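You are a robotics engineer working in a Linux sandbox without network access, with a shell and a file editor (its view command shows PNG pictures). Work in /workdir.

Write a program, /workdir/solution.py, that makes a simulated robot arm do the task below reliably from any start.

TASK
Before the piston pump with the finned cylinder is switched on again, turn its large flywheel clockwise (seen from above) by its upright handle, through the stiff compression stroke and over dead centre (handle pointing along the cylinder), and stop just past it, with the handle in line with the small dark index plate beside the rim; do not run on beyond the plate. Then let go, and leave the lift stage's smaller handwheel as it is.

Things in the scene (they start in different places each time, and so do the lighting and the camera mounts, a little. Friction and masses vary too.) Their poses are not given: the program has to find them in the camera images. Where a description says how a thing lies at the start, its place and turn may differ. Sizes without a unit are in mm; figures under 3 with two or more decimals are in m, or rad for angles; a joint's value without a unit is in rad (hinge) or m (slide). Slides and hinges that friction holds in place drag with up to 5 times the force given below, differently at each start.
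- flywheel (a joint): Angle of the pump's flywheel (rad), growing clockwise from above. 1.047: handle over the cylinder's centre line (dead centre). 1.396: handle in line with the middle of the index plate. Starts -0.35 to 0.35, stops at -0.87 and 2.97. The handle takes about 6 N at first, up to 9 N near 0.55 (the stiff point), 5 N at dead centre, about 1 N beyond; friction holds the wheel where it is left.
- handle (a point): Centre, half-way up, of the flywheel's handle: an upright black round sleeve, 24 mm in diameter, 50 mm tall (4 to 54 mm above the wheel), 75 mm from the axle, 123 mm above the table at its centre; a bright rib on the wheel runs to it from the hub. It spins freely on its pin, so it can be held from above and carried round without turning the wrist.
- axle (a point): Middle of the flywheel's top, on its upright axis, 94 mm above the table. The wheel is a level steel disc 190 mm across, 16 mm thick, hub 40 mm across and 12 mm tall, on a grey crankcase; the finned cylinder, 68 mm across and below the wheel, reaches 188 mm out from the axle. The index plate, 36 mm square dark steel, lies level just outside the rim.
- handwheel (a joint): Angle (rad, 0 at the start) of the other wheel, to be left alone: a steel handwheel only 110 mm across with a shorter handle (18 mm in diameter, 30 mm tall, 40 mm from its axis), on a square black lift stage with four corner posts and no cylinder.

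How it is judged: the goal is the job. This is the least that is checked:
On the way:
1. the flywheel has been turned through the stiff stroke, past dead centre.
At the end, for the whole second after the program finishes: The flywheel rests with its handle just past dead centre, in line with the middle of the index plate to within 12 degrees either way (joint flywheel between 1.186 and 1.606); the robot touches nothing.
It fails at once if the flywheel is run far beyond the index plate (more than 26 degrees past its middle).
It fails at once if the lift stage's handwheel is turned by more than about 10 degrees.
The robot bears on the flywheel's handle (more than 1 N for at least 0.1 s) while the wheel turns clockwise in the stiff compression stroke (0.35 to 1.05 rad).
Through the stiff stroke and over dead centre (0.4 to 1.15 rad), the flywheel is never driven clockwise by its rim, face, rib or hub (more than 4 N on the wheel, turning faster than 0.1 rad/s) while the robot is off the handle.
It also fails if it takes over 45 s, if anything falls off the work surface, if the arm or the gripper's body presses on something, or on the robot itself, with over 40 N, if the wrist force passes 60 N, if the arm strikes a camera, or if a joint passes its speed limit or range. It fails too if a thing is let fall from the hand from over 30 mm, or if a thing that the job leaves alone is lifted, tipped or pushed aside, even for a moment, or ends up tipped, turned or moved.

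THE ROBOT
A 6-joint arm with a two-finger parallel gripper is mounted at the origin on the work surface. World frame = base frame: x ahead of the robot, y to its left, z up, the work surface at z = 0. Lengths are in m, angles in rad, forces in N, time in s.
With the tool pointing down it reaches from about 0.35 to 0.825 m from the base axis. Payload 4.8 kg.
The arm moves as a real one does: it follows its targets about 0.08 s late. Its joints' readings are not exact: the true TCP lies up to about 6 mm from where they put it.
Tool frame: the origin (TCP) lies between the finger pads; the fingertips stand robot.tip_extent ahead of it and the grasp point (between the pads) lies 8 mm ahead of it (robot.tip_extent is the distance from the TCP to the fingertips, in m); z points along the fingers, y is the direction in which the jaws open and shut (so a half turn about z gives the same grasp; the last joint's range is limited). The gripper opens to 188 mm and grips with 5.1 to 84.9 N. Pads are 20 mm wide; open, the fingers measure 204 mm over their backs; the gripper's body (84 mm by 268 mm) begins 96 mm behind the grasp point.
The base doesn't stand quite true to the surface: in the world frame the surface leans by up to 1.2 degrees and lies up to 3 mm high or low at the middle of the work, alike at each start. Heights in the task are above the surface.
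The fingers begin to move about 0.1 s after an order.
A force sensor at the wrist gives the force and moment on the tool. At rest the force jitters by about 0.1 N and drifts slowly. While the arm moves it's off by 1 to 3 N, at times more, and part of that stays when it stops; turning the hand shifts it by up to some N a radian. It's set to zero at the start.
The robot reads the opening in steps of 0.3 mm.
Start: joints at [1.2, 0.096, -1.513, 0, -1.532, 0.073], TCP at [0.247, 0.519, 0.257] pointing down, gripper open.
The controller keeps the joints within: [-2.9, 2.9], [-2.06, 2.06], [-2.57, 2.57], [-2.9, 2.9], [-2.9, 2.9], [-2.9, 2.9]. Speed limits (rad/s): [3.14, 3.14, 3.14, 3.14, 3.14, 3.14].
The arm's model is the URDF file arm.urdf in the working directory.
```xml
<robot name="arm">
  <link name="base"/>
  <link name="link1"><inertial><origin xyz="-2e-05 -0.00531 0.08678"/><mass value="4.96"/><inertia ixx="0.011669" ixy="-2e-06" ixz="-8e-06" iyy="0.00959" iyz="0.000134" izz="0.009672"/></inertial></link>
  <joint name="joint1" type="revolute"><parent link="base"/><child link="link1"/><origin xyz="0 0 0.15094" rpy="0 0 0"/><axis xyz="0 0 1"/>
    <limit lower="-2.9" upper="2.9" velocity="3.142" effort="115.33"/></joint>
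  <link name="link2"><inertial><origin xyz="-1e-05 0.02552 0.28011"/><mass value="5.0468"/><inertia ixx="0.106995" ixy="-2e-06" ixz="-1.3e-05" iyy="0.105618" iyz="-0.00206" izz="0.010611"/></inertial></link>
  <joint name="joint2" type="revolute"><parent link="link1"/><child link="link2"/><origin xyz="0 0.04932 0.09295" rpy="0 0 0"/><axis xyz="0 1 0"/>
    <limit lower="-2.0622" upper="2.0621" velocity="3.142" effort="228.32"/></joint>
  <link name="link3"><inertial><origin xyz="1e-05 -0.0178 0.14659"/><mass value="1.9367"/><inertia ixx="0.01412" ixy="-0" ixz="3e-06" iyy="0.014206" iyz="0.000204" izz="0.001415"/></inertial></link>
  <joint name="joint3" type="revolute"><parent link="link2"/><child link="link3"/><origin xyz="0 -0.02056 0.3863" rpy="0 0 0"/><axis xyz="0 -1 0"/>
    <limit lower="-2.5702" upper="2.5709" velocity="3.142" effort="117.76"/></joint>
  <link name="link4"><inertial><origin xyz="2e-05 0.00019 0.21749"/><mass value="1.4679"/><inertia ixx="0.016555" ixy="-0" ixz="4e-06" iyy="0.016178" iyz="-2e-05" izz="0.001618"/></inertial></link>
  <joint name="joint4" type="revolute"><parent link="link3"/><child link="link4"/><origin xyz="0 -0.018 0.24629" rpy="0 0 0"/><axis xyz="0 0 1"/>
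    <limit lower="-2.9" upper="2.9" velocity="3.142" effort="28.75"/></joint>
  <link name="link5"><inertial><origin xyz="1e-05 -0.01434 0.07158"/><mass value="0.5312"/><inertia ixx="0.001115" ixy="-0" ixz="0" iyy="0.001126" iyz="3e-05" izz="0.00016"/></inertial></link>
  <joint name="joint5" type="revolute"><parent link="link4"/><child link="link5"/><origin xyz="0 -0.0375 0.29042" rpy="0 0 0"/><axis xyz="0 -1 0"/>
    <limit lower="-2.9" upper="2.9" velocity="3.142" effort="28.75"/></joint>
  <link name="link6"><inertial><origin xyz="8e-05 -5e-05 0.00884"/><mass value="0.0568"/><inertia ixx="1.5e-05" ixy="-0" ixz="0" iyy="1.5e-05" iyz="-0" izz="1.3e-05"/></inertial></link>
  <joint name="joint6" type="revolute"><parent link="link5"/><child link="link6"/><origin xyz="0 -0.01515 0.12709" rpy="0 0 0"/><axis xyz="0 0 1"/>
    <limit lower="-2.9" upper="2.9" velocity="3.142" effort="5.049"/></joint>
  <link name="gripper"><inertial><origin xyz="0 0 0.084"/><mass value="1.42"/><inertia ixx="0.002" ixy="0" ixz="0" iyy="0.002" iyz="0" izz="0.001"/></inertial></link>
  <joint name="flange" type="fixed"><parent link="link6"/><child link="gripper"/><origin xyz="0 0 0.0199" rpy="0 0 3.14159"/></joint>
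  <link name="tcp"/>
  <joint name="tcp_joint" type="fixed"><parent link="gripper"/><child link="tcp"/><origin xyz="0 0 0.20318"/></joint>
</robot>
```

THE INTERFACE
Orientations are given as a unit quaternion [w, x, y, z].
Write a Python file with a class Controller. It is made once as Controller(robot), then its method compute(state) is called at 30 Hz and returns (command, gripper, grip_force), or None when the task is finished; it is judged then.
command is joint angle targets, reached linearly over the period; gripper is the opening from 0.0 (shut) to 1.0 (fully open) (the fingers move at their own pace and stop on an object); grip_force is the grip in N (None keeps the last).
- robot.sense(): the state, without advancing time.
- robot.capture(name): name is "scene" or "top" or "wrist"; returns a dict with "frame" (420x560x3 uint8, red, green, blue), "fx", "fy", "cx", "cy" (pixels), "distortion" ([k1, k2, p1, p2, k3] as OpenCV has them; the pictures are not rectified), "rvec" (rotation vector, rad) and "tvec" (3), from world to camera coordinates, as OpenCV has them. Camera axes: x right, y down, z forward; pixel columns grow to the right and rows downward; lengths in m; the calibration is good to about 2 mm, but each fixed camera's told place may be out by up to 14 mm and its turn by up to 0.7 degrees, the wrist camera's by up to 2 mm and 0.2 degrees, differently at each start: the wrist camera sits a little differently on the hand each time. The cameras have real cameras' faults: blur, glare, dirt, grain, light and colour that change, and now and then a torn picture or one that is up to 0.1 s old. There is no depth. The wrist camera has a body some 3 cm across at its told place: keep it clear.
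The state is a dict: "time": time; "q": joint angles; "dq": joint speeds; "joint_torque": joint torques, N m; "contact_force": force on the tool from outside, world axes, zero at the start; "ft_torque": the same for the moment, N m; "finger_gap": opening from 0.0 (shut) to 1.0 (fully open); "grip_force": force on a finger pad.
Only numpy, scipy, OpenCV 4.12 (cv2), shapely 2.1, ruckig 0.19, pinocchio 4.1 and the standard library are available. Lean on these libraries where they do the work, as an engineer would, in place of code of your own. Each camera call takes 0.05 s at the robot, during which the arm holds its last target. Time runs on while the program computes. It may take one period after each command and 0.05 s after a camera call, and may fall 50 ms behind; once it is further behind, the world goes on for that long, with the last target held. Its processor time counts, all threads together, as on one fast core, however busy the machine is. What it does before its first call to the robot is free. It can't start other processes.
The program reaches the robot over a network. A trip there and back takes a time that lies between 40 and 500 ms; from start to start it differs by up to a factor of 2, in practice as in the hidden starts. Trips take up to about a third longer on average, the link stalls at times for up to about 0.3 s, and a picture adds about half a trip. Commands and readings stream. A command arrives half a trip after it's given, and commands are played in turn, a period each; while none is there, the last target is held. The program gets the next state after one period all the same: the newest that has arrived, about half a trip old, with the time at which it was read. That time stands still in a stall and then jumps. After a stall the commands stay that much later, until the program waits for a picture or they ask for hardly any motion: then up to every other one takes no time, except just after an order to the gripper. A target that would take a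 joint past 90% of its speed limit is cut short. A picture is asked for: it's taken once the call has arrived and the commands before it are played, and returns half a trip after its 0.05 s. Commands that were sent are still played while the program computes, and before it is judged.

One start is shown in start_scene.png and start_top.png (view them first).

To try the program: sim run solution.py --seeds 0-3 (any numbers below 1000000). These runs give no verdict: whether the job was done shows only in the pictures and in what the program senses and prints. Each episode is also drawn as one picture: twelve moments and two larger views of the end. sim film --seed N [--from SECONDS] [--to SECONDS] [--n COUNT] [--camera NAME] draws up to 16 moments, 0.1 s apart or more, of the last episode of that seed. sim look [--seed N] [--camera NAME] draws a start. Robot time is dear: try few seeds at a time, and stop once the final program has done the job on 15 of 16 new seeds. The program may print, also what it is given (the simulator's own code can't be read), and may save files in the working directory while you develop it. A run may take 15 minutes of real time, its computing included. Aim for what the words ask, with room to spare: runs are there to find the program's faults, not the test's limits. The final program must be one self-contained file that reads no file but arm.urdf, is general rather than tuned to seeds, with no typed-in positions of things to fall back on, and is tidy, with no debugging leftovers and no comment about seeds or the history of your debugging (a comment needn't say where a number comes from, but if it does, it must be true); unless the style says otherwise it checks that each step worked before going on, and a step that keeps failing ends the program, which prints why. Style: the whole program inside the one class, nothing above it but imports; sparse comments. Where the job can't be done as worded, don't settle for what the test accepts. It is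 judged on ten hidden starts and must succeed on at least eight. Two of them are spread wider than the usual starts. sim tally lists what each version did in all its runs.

```bash
cd /workdir; ls -la; cat arm.urdf | head -50; sim --help
```

View /workdir/start_scene.png

View /workdir/start_top.png

```text
total 488
drwxr-xr-x  3 agent agent   4096 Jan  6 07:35 .
drwxr-xr-x 23 root  root    4096 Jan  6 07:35 ..
-rw-r--r--  1 agent agent   3037 Jan  1  1970 arm.urdf
drwxr-xr-x  2 agent agent   4096 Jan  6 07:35 pics
-rw-r--r--  1 agent agent 245703 Jan  1  1970 start_scene.png
-rw-r--r--  1 agent agent 234724 Jan  1  1970 start_top.png
<robot name="arm">
  <link name="base"/>
  <link name="link1"><inertial><origin xyz="-2e-05 -0.00531 0.08678"/><mass value="4.96"/><inertia ixx="0.011669" ixy="-2e-06" ixz="-8e-06" iyy="0.00959" iyz="0.000134" izz="0.009672"/></inertial></link>
  <joint name="joint1" type="revolute"><parent link="base"/><child link="link1"/><origin xyz="0 0 0.15094" rpy="0 0 0"/><axis xyz="0 0 1"/>
    <limit lower="-2.9" upper="2.9" velocity="3.142" effort="115.33"/></joint>
  <link name="link2"><inertial><origin xyz="-1e-05 0.02552 0.28011"/><mass value="5.0468"/><inertia ixx="0.106995" ixy="-2e-06" ixz="-1.3e-05" iyy="0.105618" iyz="-0.00206" izz="0.010611"/></inertial></link>
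  <joint name="joint2" type="revolute"><parent link="link1"/><child link="link2"/><origin xyz="0 0.04932 0.09295" rpy="0 0 0"/><axis xyz="0 1 0"/>
    <limit lower="-2.0622" upper="2.0621" velocity="3.142" effort="228.32"/></joint>
  <link name="link3"><inertial><origin xyz="1e-05 -0.0178 0.14659"/><mass value="1.9367"/><inertia ixx="0.01412" ixy="-0" ixz="3e-06" iyy="0.014206" iyz="0.000204" izz="0.001415"/></inertial></link>
  <joint name="joint3" type="revolute"><parent link="link2"/><child link="link3"/><origin xyz="0 -0.02056 0.3863" rpy="0 0 0"/><axis xyz="0 -1 0"/>
    <limit lower="-2.5702" upper="2.5709" velocity="3.142" effort="117.76"/></joint>
  <link name="link4"><inertial><origin xyz="2e-05 0.00019 0.21749"/><mass value="1.4679"/><inertia ixx="0.016555" ixy="-0" ixz="4e-06" iyy="0.016178" iyz="-2e-05" izz="0.001618"/></inertial></link>
  <joint name="joint4" type="revolute"><parent link="link3"/><child link="link4"/><origin xyz="0 -0.018 0.24629" rpy="0 0 0"/><axis xyz="0 0 1"/>
    <limit lower="-2.9" upper="2.9" velocity="3.142" effort="28.75"/></joint>
  <link name="link5"><inertial><origin xyz="1e-05 -0.01434 0.07158"/><mass value="0.5312"/><inertia ixx="0.001115" ixy="-0" ixz="0" iyy="0.001126" iyz="3e-05" izz="0.00016"/></inertial></link>
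  <joint name="joint5" type="revolute"><parent link="link4"/><child link="link5"/><origin xyz="0 -0.0375 0.29042" rpy="0 0 0"/><axis xyz="0 -1 0"/>
    <limit lower="-2.9" upper="2.9" velocity="3.142" effort="28.75"/></joint>
  <link name="link6"><inertial><origin xyz="8e-05 -5e-05 0.00884"/><mass value="0.0568"/><inertia ixx="1.5e-05" ixy="-0" ixz="0" iyy="1.5e-05" iyz="-0" izz="1.3e-05"/></inertial></link>
  <joint name="joint6" type="revolute"><parent link="link5"/><child link="link6"/><origin xyz="0 -0.01515 0.12709" rpy="0 0 0"/><axis xyz="0 0 1"/>
    <limit lower="-2.9" upper="2.9" velocity="3.142" effort="5.049"/></joint>
  <link name="gripper"><inertial><origin xyz="0 0 0.084"/><mass value="1.42"/><inertia ixx="0.002" ixy="0" ixz="0" iyy="0.002" iyz="0" izz="0.001"/></inertial></link>
  <joint name="flange" type="fixed"><parent link="link6"/><child link="gripper"/><origin xyz="0 0 0.0199" rpy="0 0 3.14159"/></joint>
  <link name="tcp"/>
  <joint name="tcp_joint" type="fixed"><parent link="gripper"/><child link="tcp"/><origin xyz="0 0 0.20318"/></joint>
</robot>usage: sim [-h] {run,look,film,tally} ...

positional arguments:
  {run,look,film,tally}

options:
  -h, --help            show this help message and exit
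```

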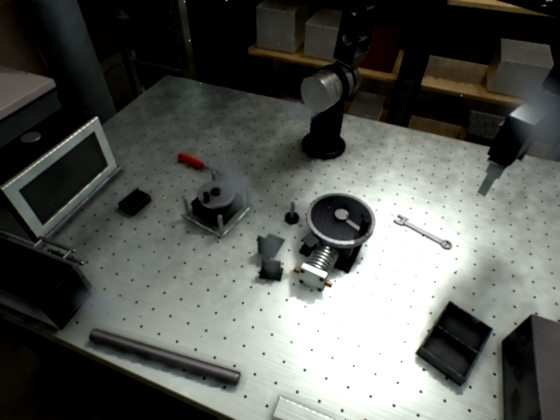

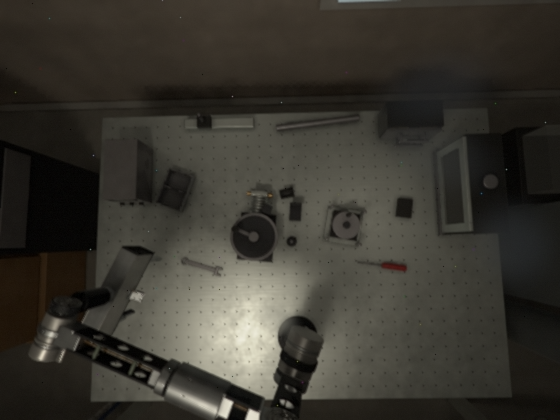

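```bash
cd /workdir; ls pics; sim run --help; sim look --help; sim film --help; sim tally; nproc; python3 -c "import cv2,pinocchio,ruckig;print(cv2.__version__)"; python3 -c "import matplotlib"
```

```bash
cd /workdir; python3 -c "
import cv2
a=cv2.imread('start_scene.png')[170:310,250:410];b=cv2.imread('start_top.png')[160:300,190:350]
import numpy as np
cv2.imwrite('/tmp/z.png',cv2.resize(np.hstack([a,b]),None,fx=5,fy=5,interpolation=cv2.INTER_CUBIC))"
```

View /tmp/z.png

```text
usage: sim run [-h] [--seeds SEEDS] [--film] program

positional arguments:
  program

options:
  -h, --help     show this help message and exit
  --seeds SEEDS
  --film
usage: sim look [-h] [--seed SEED] [--camera CAMERA]

options:
  -h, --help       show this help message and exit
  --seed SEED
  --camera CAMERA
usage: sim film [-h] [--seed SEED] [--from START] [--to STOP] [--n N]
                [--camera CAMERA]

options:
  -h, --help       show this help message and exit
  --seed SEED
  --from START
  --to STOP
  --n N
  --camera CAMERA
no runs yet
4
4.12.0
Traceback (most recent call last):
  File "<string>", line 1, in <module>
    import matplotlib
ModuleNotFoundError: No module named 'matplotlib'
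```

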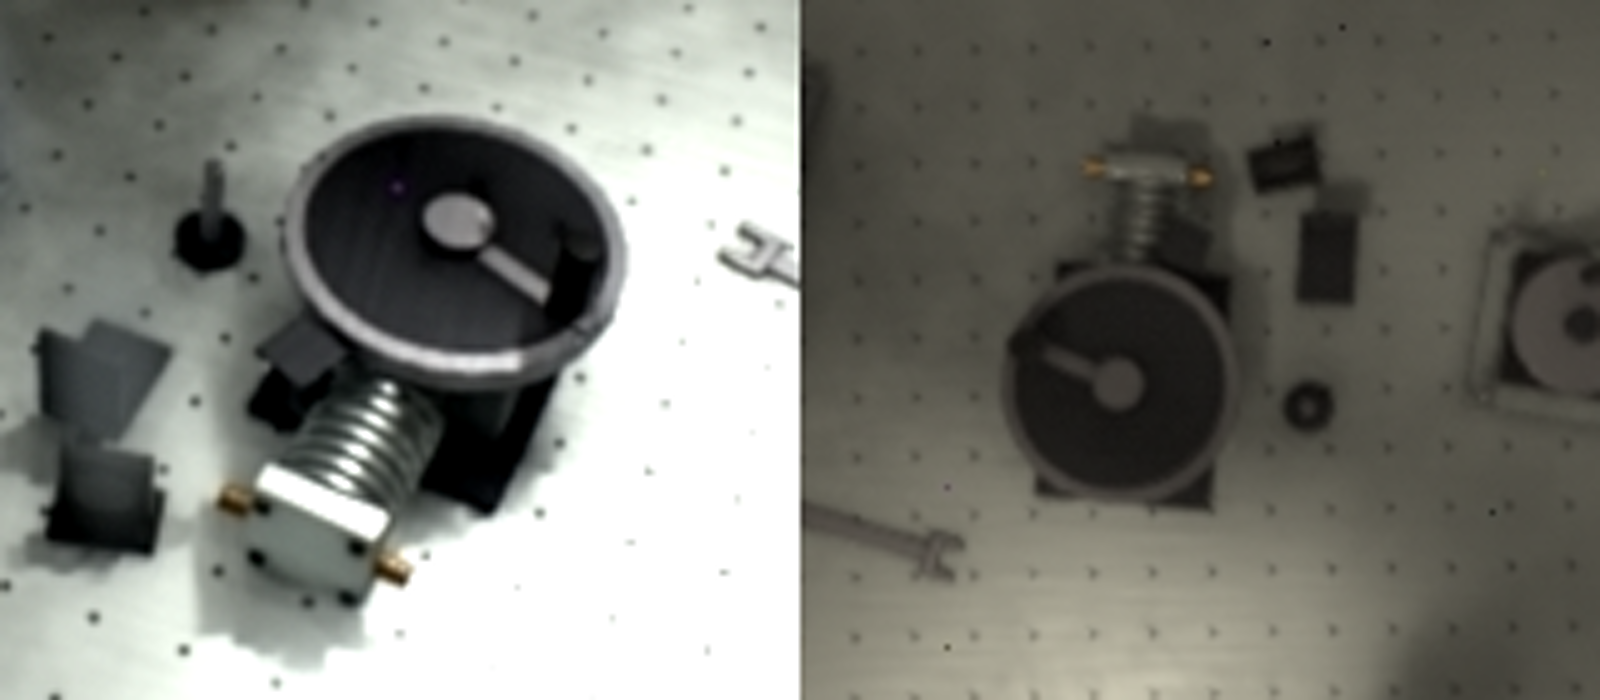

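```bash
cd /workdir; for s in 1 2 3 4 5 6; do sim look --seed $s --camera top;  done; sim look --seed 1 --camera wrist; sim look --seed 1; ls pics
```

```text
picture: /workdir/pics/look_1.png
picture: /workdir/pics/look_2.png
picture: /workdir/pics/look_3.png
picture: /workdir/pics/look_4.png
picture: /workdir/pics/look_5.png
picture: /workdir/pics/look_6.png
picture: /workdir/pics/look_7.png
picture: /workdir/pics/look_8.png
look_1.png
look_2.png
look_3.png
look_4.png
look_5.png
look_6.png
look_7.png
look_8.png
```

```bash
cd /workdir; python3 -c "
import cv2,numpy as np
I=[cv2.imread(f'pics/look_{i}.png') for i in range(1,9)]
print([i.shape for i in I])
cv2.imwrite('/tmp/z.png',np.vstack([np.hstack(I[:3]),np.hstack(I[3:6]),np.hstack([I[6],I[7],I[7]*0])]))"
```

View /tmp/z.png

```text
[(420, 560, 3), (420, 560, 3), (420, 560, 3), (420, 560, 3), (420, 560, 3), (420, 560, 3), (420, 560, 3), (420, 560, 3)]
```

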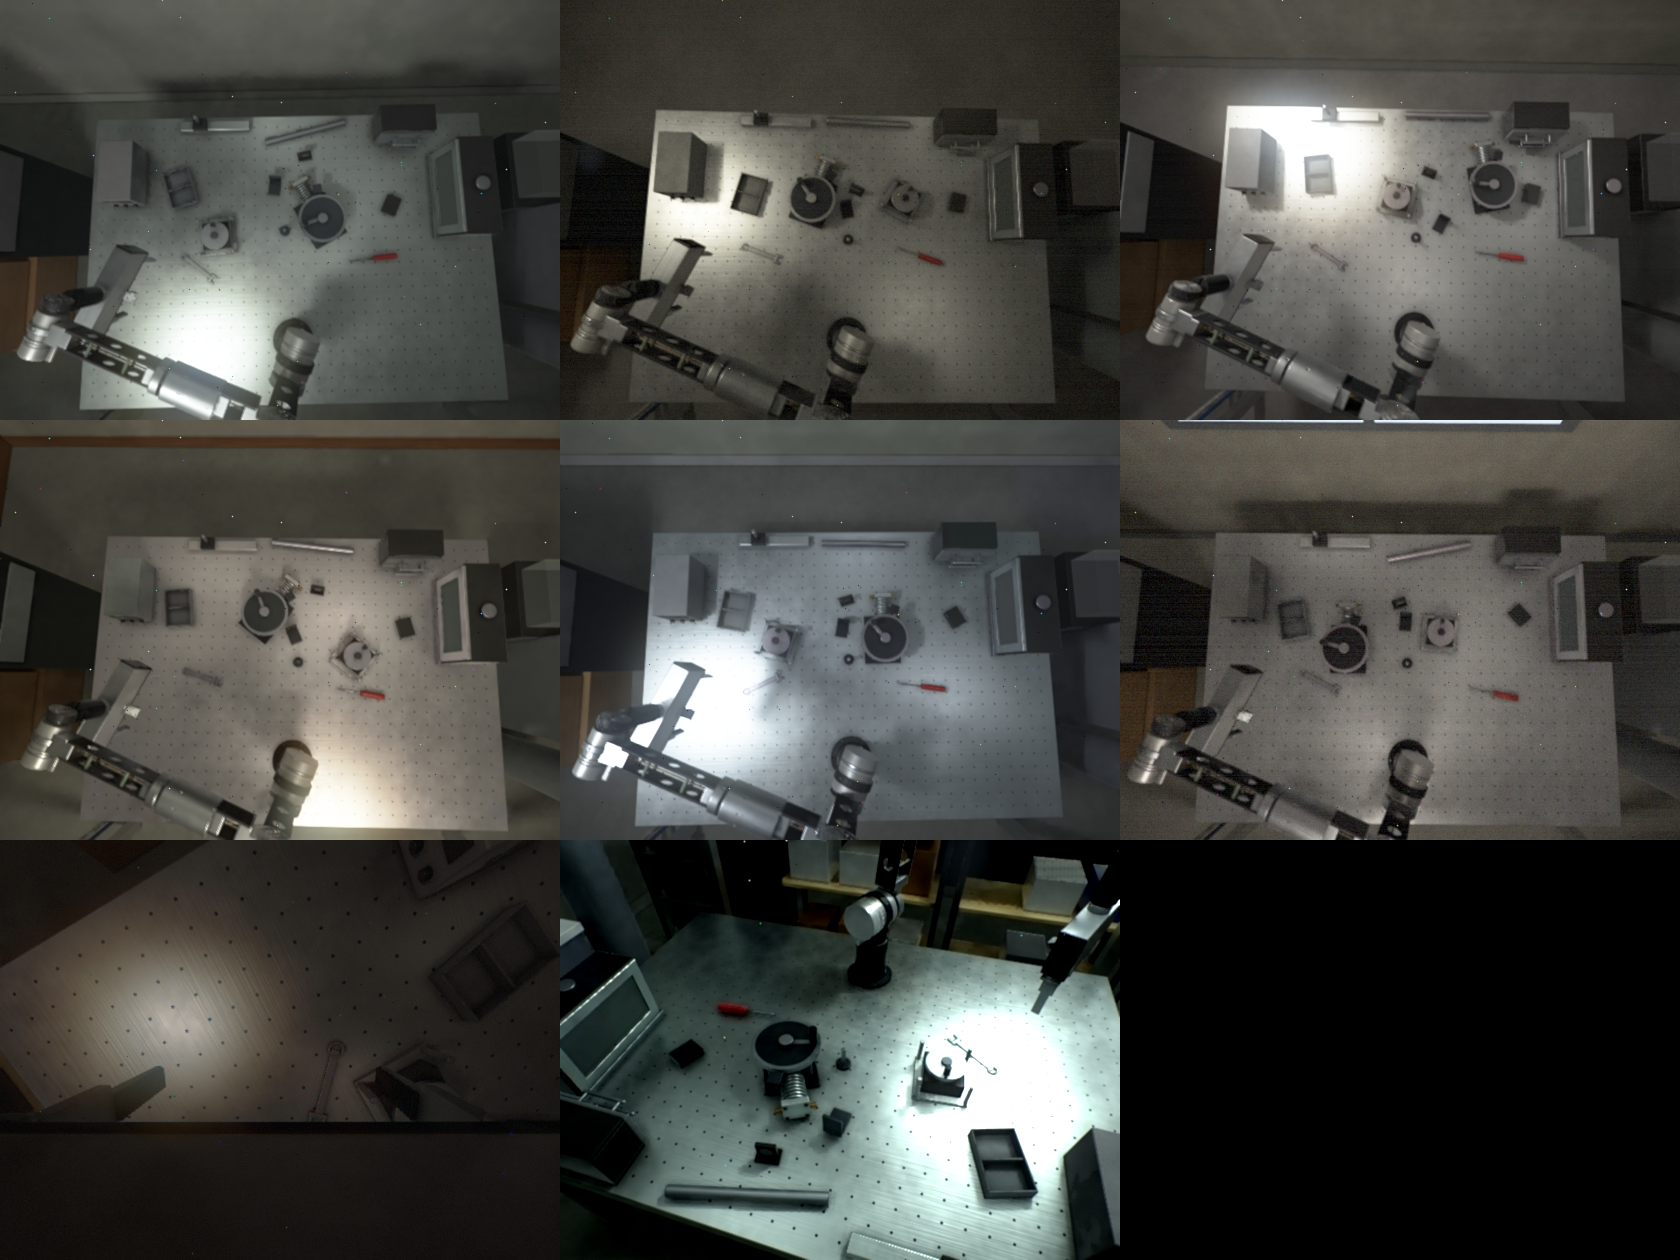

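```bash
cd /workdir; mkdir -p dev data; cat > dev/grab.py <<'E'
import pickle, time, numpy as np
class Controller:
    def __init__(s, robot): s.r=robot
    def compute(s, st):
        d={'state':st}
        print([a for a in dir(s.r) if not a.startswith('_')], s.r.tip_extent)
        for n in ('top','scene','wrist'):
            d[n]=s.r.capture(n); print(n, s.r.sense()['time'], {k:v for k,v in d[n].items() if k!='frame'})
        print(st)
        pickle.dump(d,open('/workdir/data/g_%d.pkl'%(time.time()*1000),'wb'))
        return None
E
sim run dev/grab.py --seeds 0-0; ls data
```

```text
seed 0: ran (1.67 s)
  peaks (forces smoothed over 0.04 s; joint_speed as a share of its limit): {'wrist_N': 0.03, 'joint_speed': 0.0}
  printed:
    ['IKError', 'capture', 'sense', 'tip_extent'] 0.019
    top 0.0917 {'fx': 304.605, 'fy': 304.605, 'cx': 287.2525, 'cy': 210.51500000000001, 'distortion': array([0., 0., 0., 0., 0.]), 'rvec': array([ 2.14645956, -2.17425387,  0.13529614]), 'tvec': array([0.01329073, 0.5217364 , 1.21417312])}
    scene 0.2167 {'fx': 373.12333333333333, 'fy': 373.12333333333333, 'cx': 279.5, 'cy': 209.5, 'distortion': array([-0.05,  0.06,  0.  ,  0.  ,  0.  ]), 'rvec': array([ 1.51551934,  2.13189288, -0.77925254]), 'tvec': array([ 0.13556642, -0.26990694,  1.39024716])}
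    wrist 0.3583 {'fx': 234.94916666666668, 'fy': 234.94916666666668, 'cx': 279.5, 'cy': 209.5, 'distortion': array([0., 0., 0., 0., 0.]), 'rvec': array([-2.8656015 ,  0.65059953,  0.07366326]), 'tvec': array([-0.00460804,  0.5370053 ,  0.56373456])}
    {'time': 0.0, 'q': array([ 1.19762472,  0.09645296, -1.5131966 ,  0.00463246, -1.52865708,
            0.07311923]), 'dq': array([ 0.00151114, -0.00134701, -0.00183747, -0.00093695, -0.00201965,
           -0.00019499]), 'joint_torque': array([ 1.72456721e-01, -3.47569941e+01,  2.57535034e+01, -1.21974136e+00,
           -2.48761882e-01,  6.04321997e-03]), 'contact_force': array([0., 0., 0.]), 'ft_torque': array([-3.21823265e-05, -4.52815616e-04,  2.73912875e-04]), 'grip_force': 0.0, 'finger_gap': 0.9999202806122449}
1 run
g_1799220988310.pkl
```

```bash
cd /workdir; cat > dev/k.py <<'E'
import pickle,glob,numpy as np,cv2,pinocchio as pin
np.set_printoptions(precision=4,suppress=True)
d=pickle.load(open(glob.glob('data/g_*')[0],'rb'))
m=pin.buildModelFromUrdf('arm.urdf');da=m.createData();f=m.getFrameId('tcp')
pin.framesForwardKinematics(m,da,d['state']['q']);T=da.oMf[f].homogeneous;print(T)
for n in ('top','scene','wrist'):
    R=cv2.Rodrigues(d[n]['rvec'])[0];C=np.eye(4);C[:3,:3]=R.T;C[:3,3]=-R.T@d[n]['tvec'];print(n,C)
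print(np.linalg.inv(T)@C)
E
python3 dev/k.py
```

```text
[[ 0.4318  0.902  -0.0031  0.247 ]
 [ 0.902  -0.4318  0.0047  0.5204]
 [ 0.0029 -0.0049 -1.      0.2571]
 [ 0.      0.      0.      1.    ]]
top [[-0.013  -0.9925  0.1212  0.3709]
 [-0.9999  0.0126 -0.0044  0.012 ]
 [ 0.0028 -0.1212 -0.9926  1.2684]
 [ 0.      0.      0.      1.    ]]
scene [[-0.3254  0.7167 -0.6168  1.0951]
 [ 0.9455  0.253  -0.2048  0.2249]
 [ 0.0092 -0.6499 -0.76    0.8799]
 [ 0.      0.      0.      1.    ]]
wrist [[ 0.9018 -0.4221 -0.0928  0.2832]
 [-0.4322 -0.8827 -0.1847  0.5761]
 [-0.0039  0.2067 -0.9784  0.4405]
 [ 0.      0.      0.      1.    ]]
[[-0.0004 -0.9778 -0.2096  0.0664]
 [ 1.     -0.0006  0.0008  0.0077]
 [-0.0009 -0.2096  0.9778 -0.1832]
 [ 0.      0.      0.      1.    ]]
```

```bash
cd /workdir; mkdir -p data/top; time (for s in $(seq 7 36); do p=$(sim look --seed $s --camera top | cut -d' ' -f2); mv $p data/top/$s.png; done); for i in 1 2 3 4 5 6; do cp pics/look_$i.png data/top/$i.png; done; cp start_top.png data/top/0.png
cat > dev/coarse.py <<'E'
import pickle,glob,numpy as np,cv2
d=pickle.load(open(glob.glob('data/g_*')[0],'rb'))
def rect(s,xs,ys,z):
    X,Y=np.meshgrid(xs,ys,indexing='ij')
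    P=np.stack([X,Y,np.full_like(X,z)],-1).reshape(-1,3)
    K=np.array([[s['fx'],0,s['cx']],[0,s['fy'],s['cy']],[0,0,1]])
    uv=cv2.projectPoints(P,s['rvec'],s['tvec'],K,s['distortion'])[0].reshape(*X.shape,2).astype('f4')
    return cv2.remap(s['frame'],uv[...,0],uv[...,1],cv2.INTER_LINEAR)
st=.004
xs=np.arange(.15,1.0,st);ys=np.arange(-.7,.7,st)
k=np.arange(-24,25)*st;r=np.hypot(*np.meshgrid(k,k))
T=cv2.GaussianBlur(((r<.02)|(r>.083)).astype('f4'),(0,0),.8);M=(r<.094).astype('f4')
out=[]
for i in range(37):
    s=dict(d['top']);s['frame']=cv2.imread(f'data/top/{i}.png')
    im=rect(s,xs,ys,.094);g=np.log(im.mean(2).astype('f4')+8)
    sc=np.nan_to_num(cv2.matchTemplate(g,T,cv2.TM_CCOEFF_NORMED,mask=M),posinf=0)
    a,b=np.unravel_index(sc.argmax(),sc.shape);v=sc[a,b];sc[max(0,a-12):a+12,max(0,b-12):b+12]=0
    print(i,round(xs[a+24],3),round(ys[b+24],3),round(v,2),round(sc.max(),2))
    c=rect(s,xs[a+24]-np.arange(-.25,.15,.002),ys[b+24]-np.arange(-.2,.2,.002),.094)
    out.append(cv2.normalize(c,None,0,255,cv2.NORM_MINMAX)[:200,:200])
out+=[out[0]*0]*3
cv2.imwrite('/tmp/z.png',np.vstack([np.hstack(out[i:i+8]) for i in range(0,40,8)]))
E
python3 dev/coarse.py
```

View /tmp/z.png

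```text
0 0.418 0.14 0.89 0.46
1 0.486 -0.128 0.91 0.45
2 0.566 0.148 0.84 0.55
3 0.618 -0.332 0.91 0.46
4 0.594 0.1 0.87 0.49
5 0.486 -0.14 0.88 0.46
6 0.454 0.256 0.86 0.48
7 0.498 -0.132 0.92 0.47
8 0.442 0.208 0.91 0.54
9 0.634 -0.112 0.87 0.51
10 0.578 0.168 0.88 0.44
11 0.53 0.22 0.87 0.52
12 0.65 -0.116 0.84 0.55
13 0.458 -0.156 0.9 0.53
14 0.606 -0.152 0.78 0.46
15 0.518 0.08 0.87 0.46
16 0.434 -0.144 0.83 0.47
17 0.514 0.18 0.9 0.49
18 0.598 -0.16 0.9 0.5
19 0.47 -0.28 0.73 0.57
20 0.45 -0.232 0.85 0.53
21 0.598 0.24 0.8 0.46
22 0.65 -0.168 0.88 0.49
23 0.506 0.252 0.87 0.52
24 0.55 -0.208 0.9 0.48
25 0.662 0.12 0.86 0.46
26 0.65 0.12 0.89 0.53
27 0.418 -0.244 0.91 0.5
28 0.526 0.12 0.86 0.45
29 0.546 0.256 0.82 0.47
30 0.406 0.096 0.91 0.51
31 0.55 -0.268 0.85 0.48
32 0.478 -0.072 0.85 0.53
33 0.546 -0.164 0.84 0.52
34 0.502 0.228 0.83 0.49
35 0.458 -0.212 0.9 0.49
36 0.51 0.264 0.86 0.55

real	1m2.717s
user	0m1.085s
sys	0m0.286s
```

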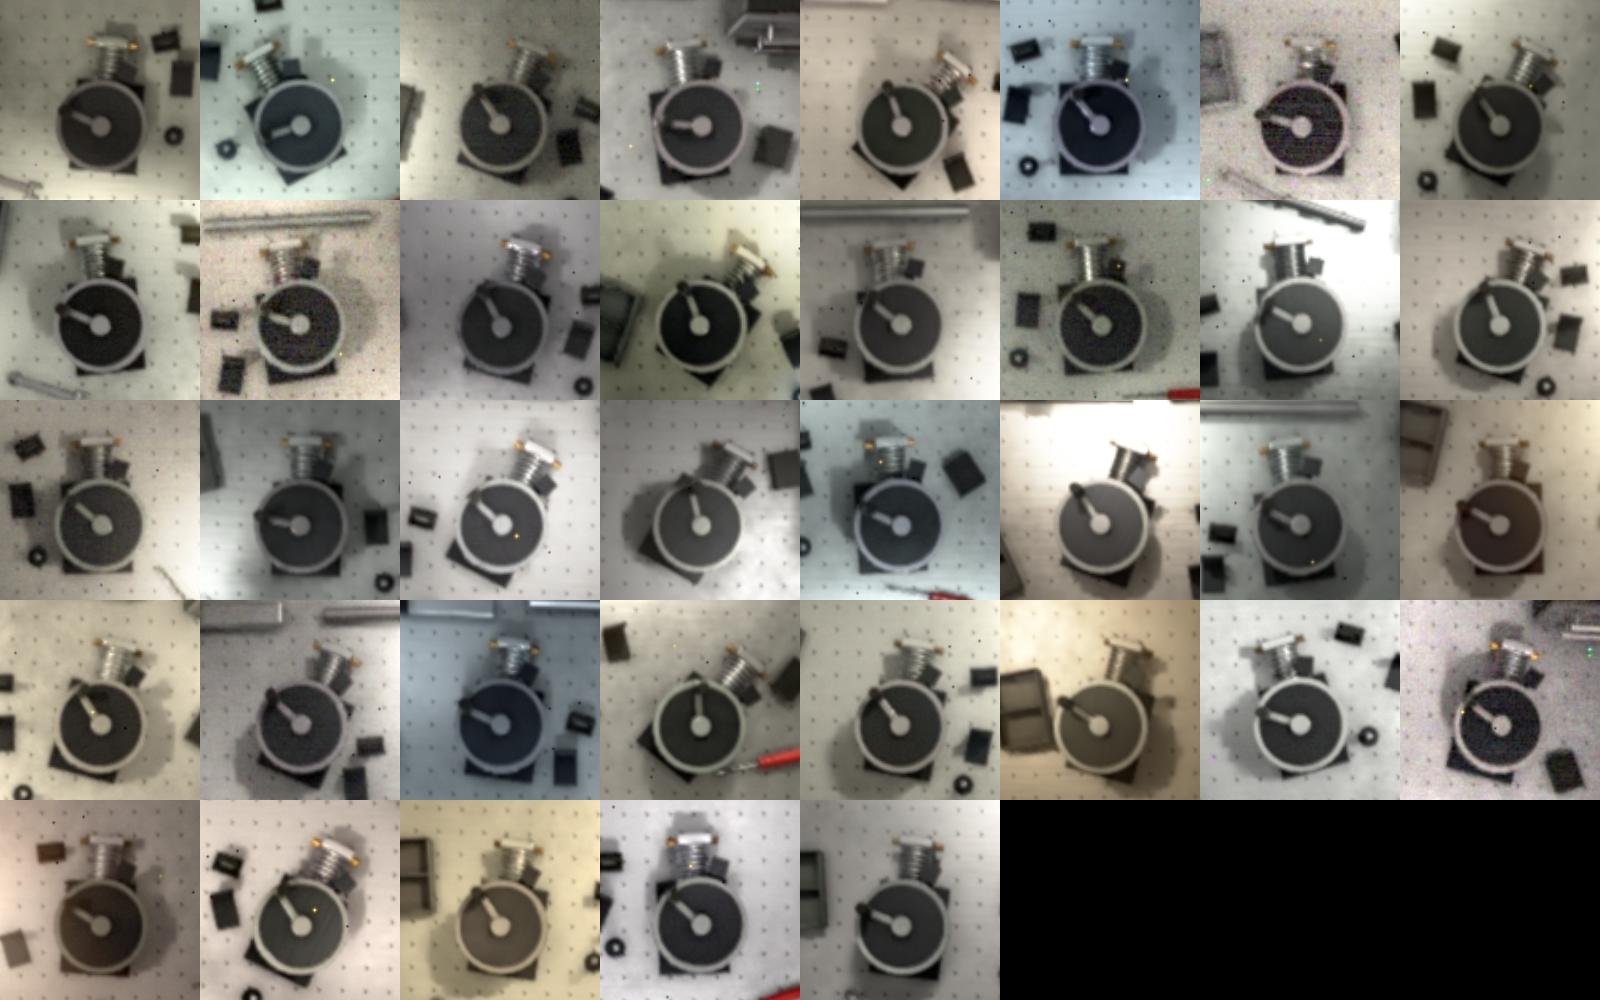

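```bash
cd /workdir; cat > dev/survey.py <<'E'
import pickle, time, numpy as np, cv2, pinocchio as pin
class Controller:
    def __init__(s, robot):
        s.r=robot; s.m=pin.buildModelFromUrdf('arm.urdf'); s.d=s.m.createData(); s.f=s.m.getFrameId('tcp'); s.g=s.run(); s.log=[]
    def compute(s, st):
        s.st=st
        return next(s.g,None)
    def fk(s,q):
        pin.framesForwardKinematics(s.m,s.d,q); return s.d.oMf[s.f].copy()
    def ik(s,p,yaw,q):
        c,n=np.cos(yaw),np.sin(yaw); R=np.array([[c,n,0],[n,-c,0],[0,0,-1.]]); q=q.copy()
        for _ in range(60):
            T=s.fk(q); e=np.r_[p-T.translation,pin.log3(R@T.rotation.T)]
            if np.linalg.norm(e)<1e-6: break
            J=pin.computeFrameJacobian(s.m,s.d,q,s.f,pin.LOCAL_WORLD_ALIGNED)
            dq=np.linalg.solve(J.T@J+1e-5*np.eye(6),J.T@e); q+=dq*min(1,.3/abs(dq).max())
        return q
    def go(s,p,yaw):
        q1=s.ik(np.array(p),yaw,s.q); q0=s.q; n=int(30*max(.8,abs(q1-q0).max()*1.5))
        for i in range(1,n+1):
            u=i/n; s.q=q0+(q1-q0)*u**3*(10-15*u+6*u*u); yield s.q,1.,None
        for i in range(8): yield s.q,1.,None
    def rect(s,c,xs,ys,z):
        X,Y=np.meshgrid(xs,ys,indexing='ij')
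        P=np.stack([X,Y,np.full_like(X,z)],-1).reshape(-1,3)
        K=np.array([[c['fx'],0,c['cx']],[0,c['fy'],c['cy']],[0,0,1]])
        uv=cv2.projectPoints(P,c['rvec'],c['tvec'],K,c['distortion'])[0].reshape(*X.shape,2).astype('f4')
        return cv2.remap(c['frame'],uv[...,0],uv[...,1],cv2.INTER_LINEAR)
    def run(s):
        s.q=np.array(s.st['q'])
        top=s.r.capture('top'); scene=s.r.capture('scene')
        st=.004; xs=np.arange(.15,1.0,st);ys=np.arange(-.7,.7,st)
        k=np.arange(-24,25)*st;r=np.hypot(*np.meshgrid(k,k))
        T=cv2.GaussianBlur(((r<.02)|(r>.083)).astype('f4'),(0,0),.8);M=(r<.094).astype('f4')
        g=np.log(s.rect(top,xs,ys,.094).mean(2).astype('f4')+8)
        sc=np.nan_to_num(cv2.matchTemplate(g,T,cv2.TM_CCOEFF_NORMED,mask=M),posinf=0)
        a,b=np.unravel_index(sc.argmax(),sc.shape); x,y=xs[a+24],ys[b+24]
        out={'top':top,'scene':scene,'c':(x,y),'w':[]}
        for dx,dy,z,yaw in [(-.025,0,.24,0),(-.025,.09,.22,0),(.03,-.1,.22,0),(.0,.0,.2,1.0)]:
            yield from s.go([x+dx,y+dy,z],yaw)
            w=s.r.capture('wrist'); yield s.q,1.,None
            w['q']=s.st['q']; w['qc']=s.q; w['F']=s.st['contact_force']; out['w'].append(w)
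            R=cv2.Rodrigues(w['rvec'])[0];C=pin.SE3(R.T,-R.T@w['tvec'])
            print(round(s.st['time'],2),(s.fk(s.st['q']).inverse()*C).translation.round(4),(s.st['q']-s.q).round(4),s.st['contact_force'].round(1))
        pickle.dump(out,open('/workdir/data/s_%.3f_%.3f.pkl'%(x,y),'wb'))
E
sim run dev/survey.py --seeds 1-3; ls data
```

```text
seed 1: ran (8.06 s)
  peaks (forces smoothed over 0.04 s; joint_speed as a share of its limit): {'wrist_N': 7.37, 'joint_speed': 0.42}
  printed:
    2.65 [ 0.0665  0.0076 -0.1833] [-0.0018 -0.0007  0.0003  0.0006  0.0001  0.0004] [-3.2  0.3  0.1]
    3.88 [ 0.0664  0.0073 -0.1831] [ 0.0027  0.      0.     -0.0002  0.     -0.0008] [-3.   0.2 -0.4]
    5.1 [ 0.0657  0.0087 -0.1832] [-0.0027 -0.0008 -0.0007 -0.0006  0.0006  0.0006] [-3.1  0.2 -0.1]
    6.72 [ 0.0673  0.0074 -0.1832] [ 0.0031  0.0006  0.0007  0.0009 -0.0001 -0.0016] [-0.4 -0.4  0.2]
seed 2: ran (7.55 s)
  peaks (forces smoothed over 0.04 s; joint_speed as a share of its limit): {'wrist_N': 5.0, 'joint_speed': 0.4}
  printed:
    1.98 [ 0.0665  0.0076 -0.1835] [-0.0022 -0.      0.0006  0.0008  0.0001  0.0011] [-1.1 -0.5 -0.1]
    3.24 [ 0.066   0.0068 -0.1832] [ 0.0025 -0.0002 -0.0001 -0.0003  0.0007 -0.0003] [-0.9 -1.1 -0.1]
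    4.5 [ 0.0666  0.0091 -0.1832] [-0.0025  0.0001  0.     -0.0004  0.0003 -0.0004] [-1.1 -0.1  0.5]
    6.18 [ 0.0672  0.007  -0.1831] [ 0.0025  0.0006  0.0007  0.001  -0.0005 -0.0015] [-0.1  0.1  0. ]
seed 3: ran (8.59 s)
  peaks (forces smoothed over 0.04 s; joint_speed as a share of its limit): {'wrist_N': 5.09, 'joint_speed': 0.4}
  printed:
    3.06 [ 0.0664  0.0076 -0.1833] [-0.0012 -0.0001  0.      0.0003  0.0003 -0.0001] [ 0.2 -1.1 -0.3]
    4.28 [ 0.0665  0.0076 -0.1832] [ 0.0018  0.0002  0.0002 -0.0004 -0.0001 -0.0003] [ 0.2 -0.7 -0.1]
    5.5 [ 0.0657  0.0084 -0.1836] [-0.0019 -0.0012 -0.0009 -0.0008  0.0006  0.0004] [ 0.2 -1.1 -0.5]
    7.25 [ 0.0674  0.0076 -0.183 ] [ 0.0028  0.0006  0.0006  0.0008 -0.0003 -0.0008] [ 0.3 -0.4 -0.4]
seed 1 drawn, picture: /workdir/pics/film_4_1.png
seed 2 drawn, picture: /workdir/pics/film_4_2.png
seed 3 drawn, picture: /workdir/pics/film_4_3.png
3 run
g_1799220988310.pkl
s_0.470_-0.104.pkl
s_0.570_0.156.pkl
s_0.606_-0.312.pkl
top
```

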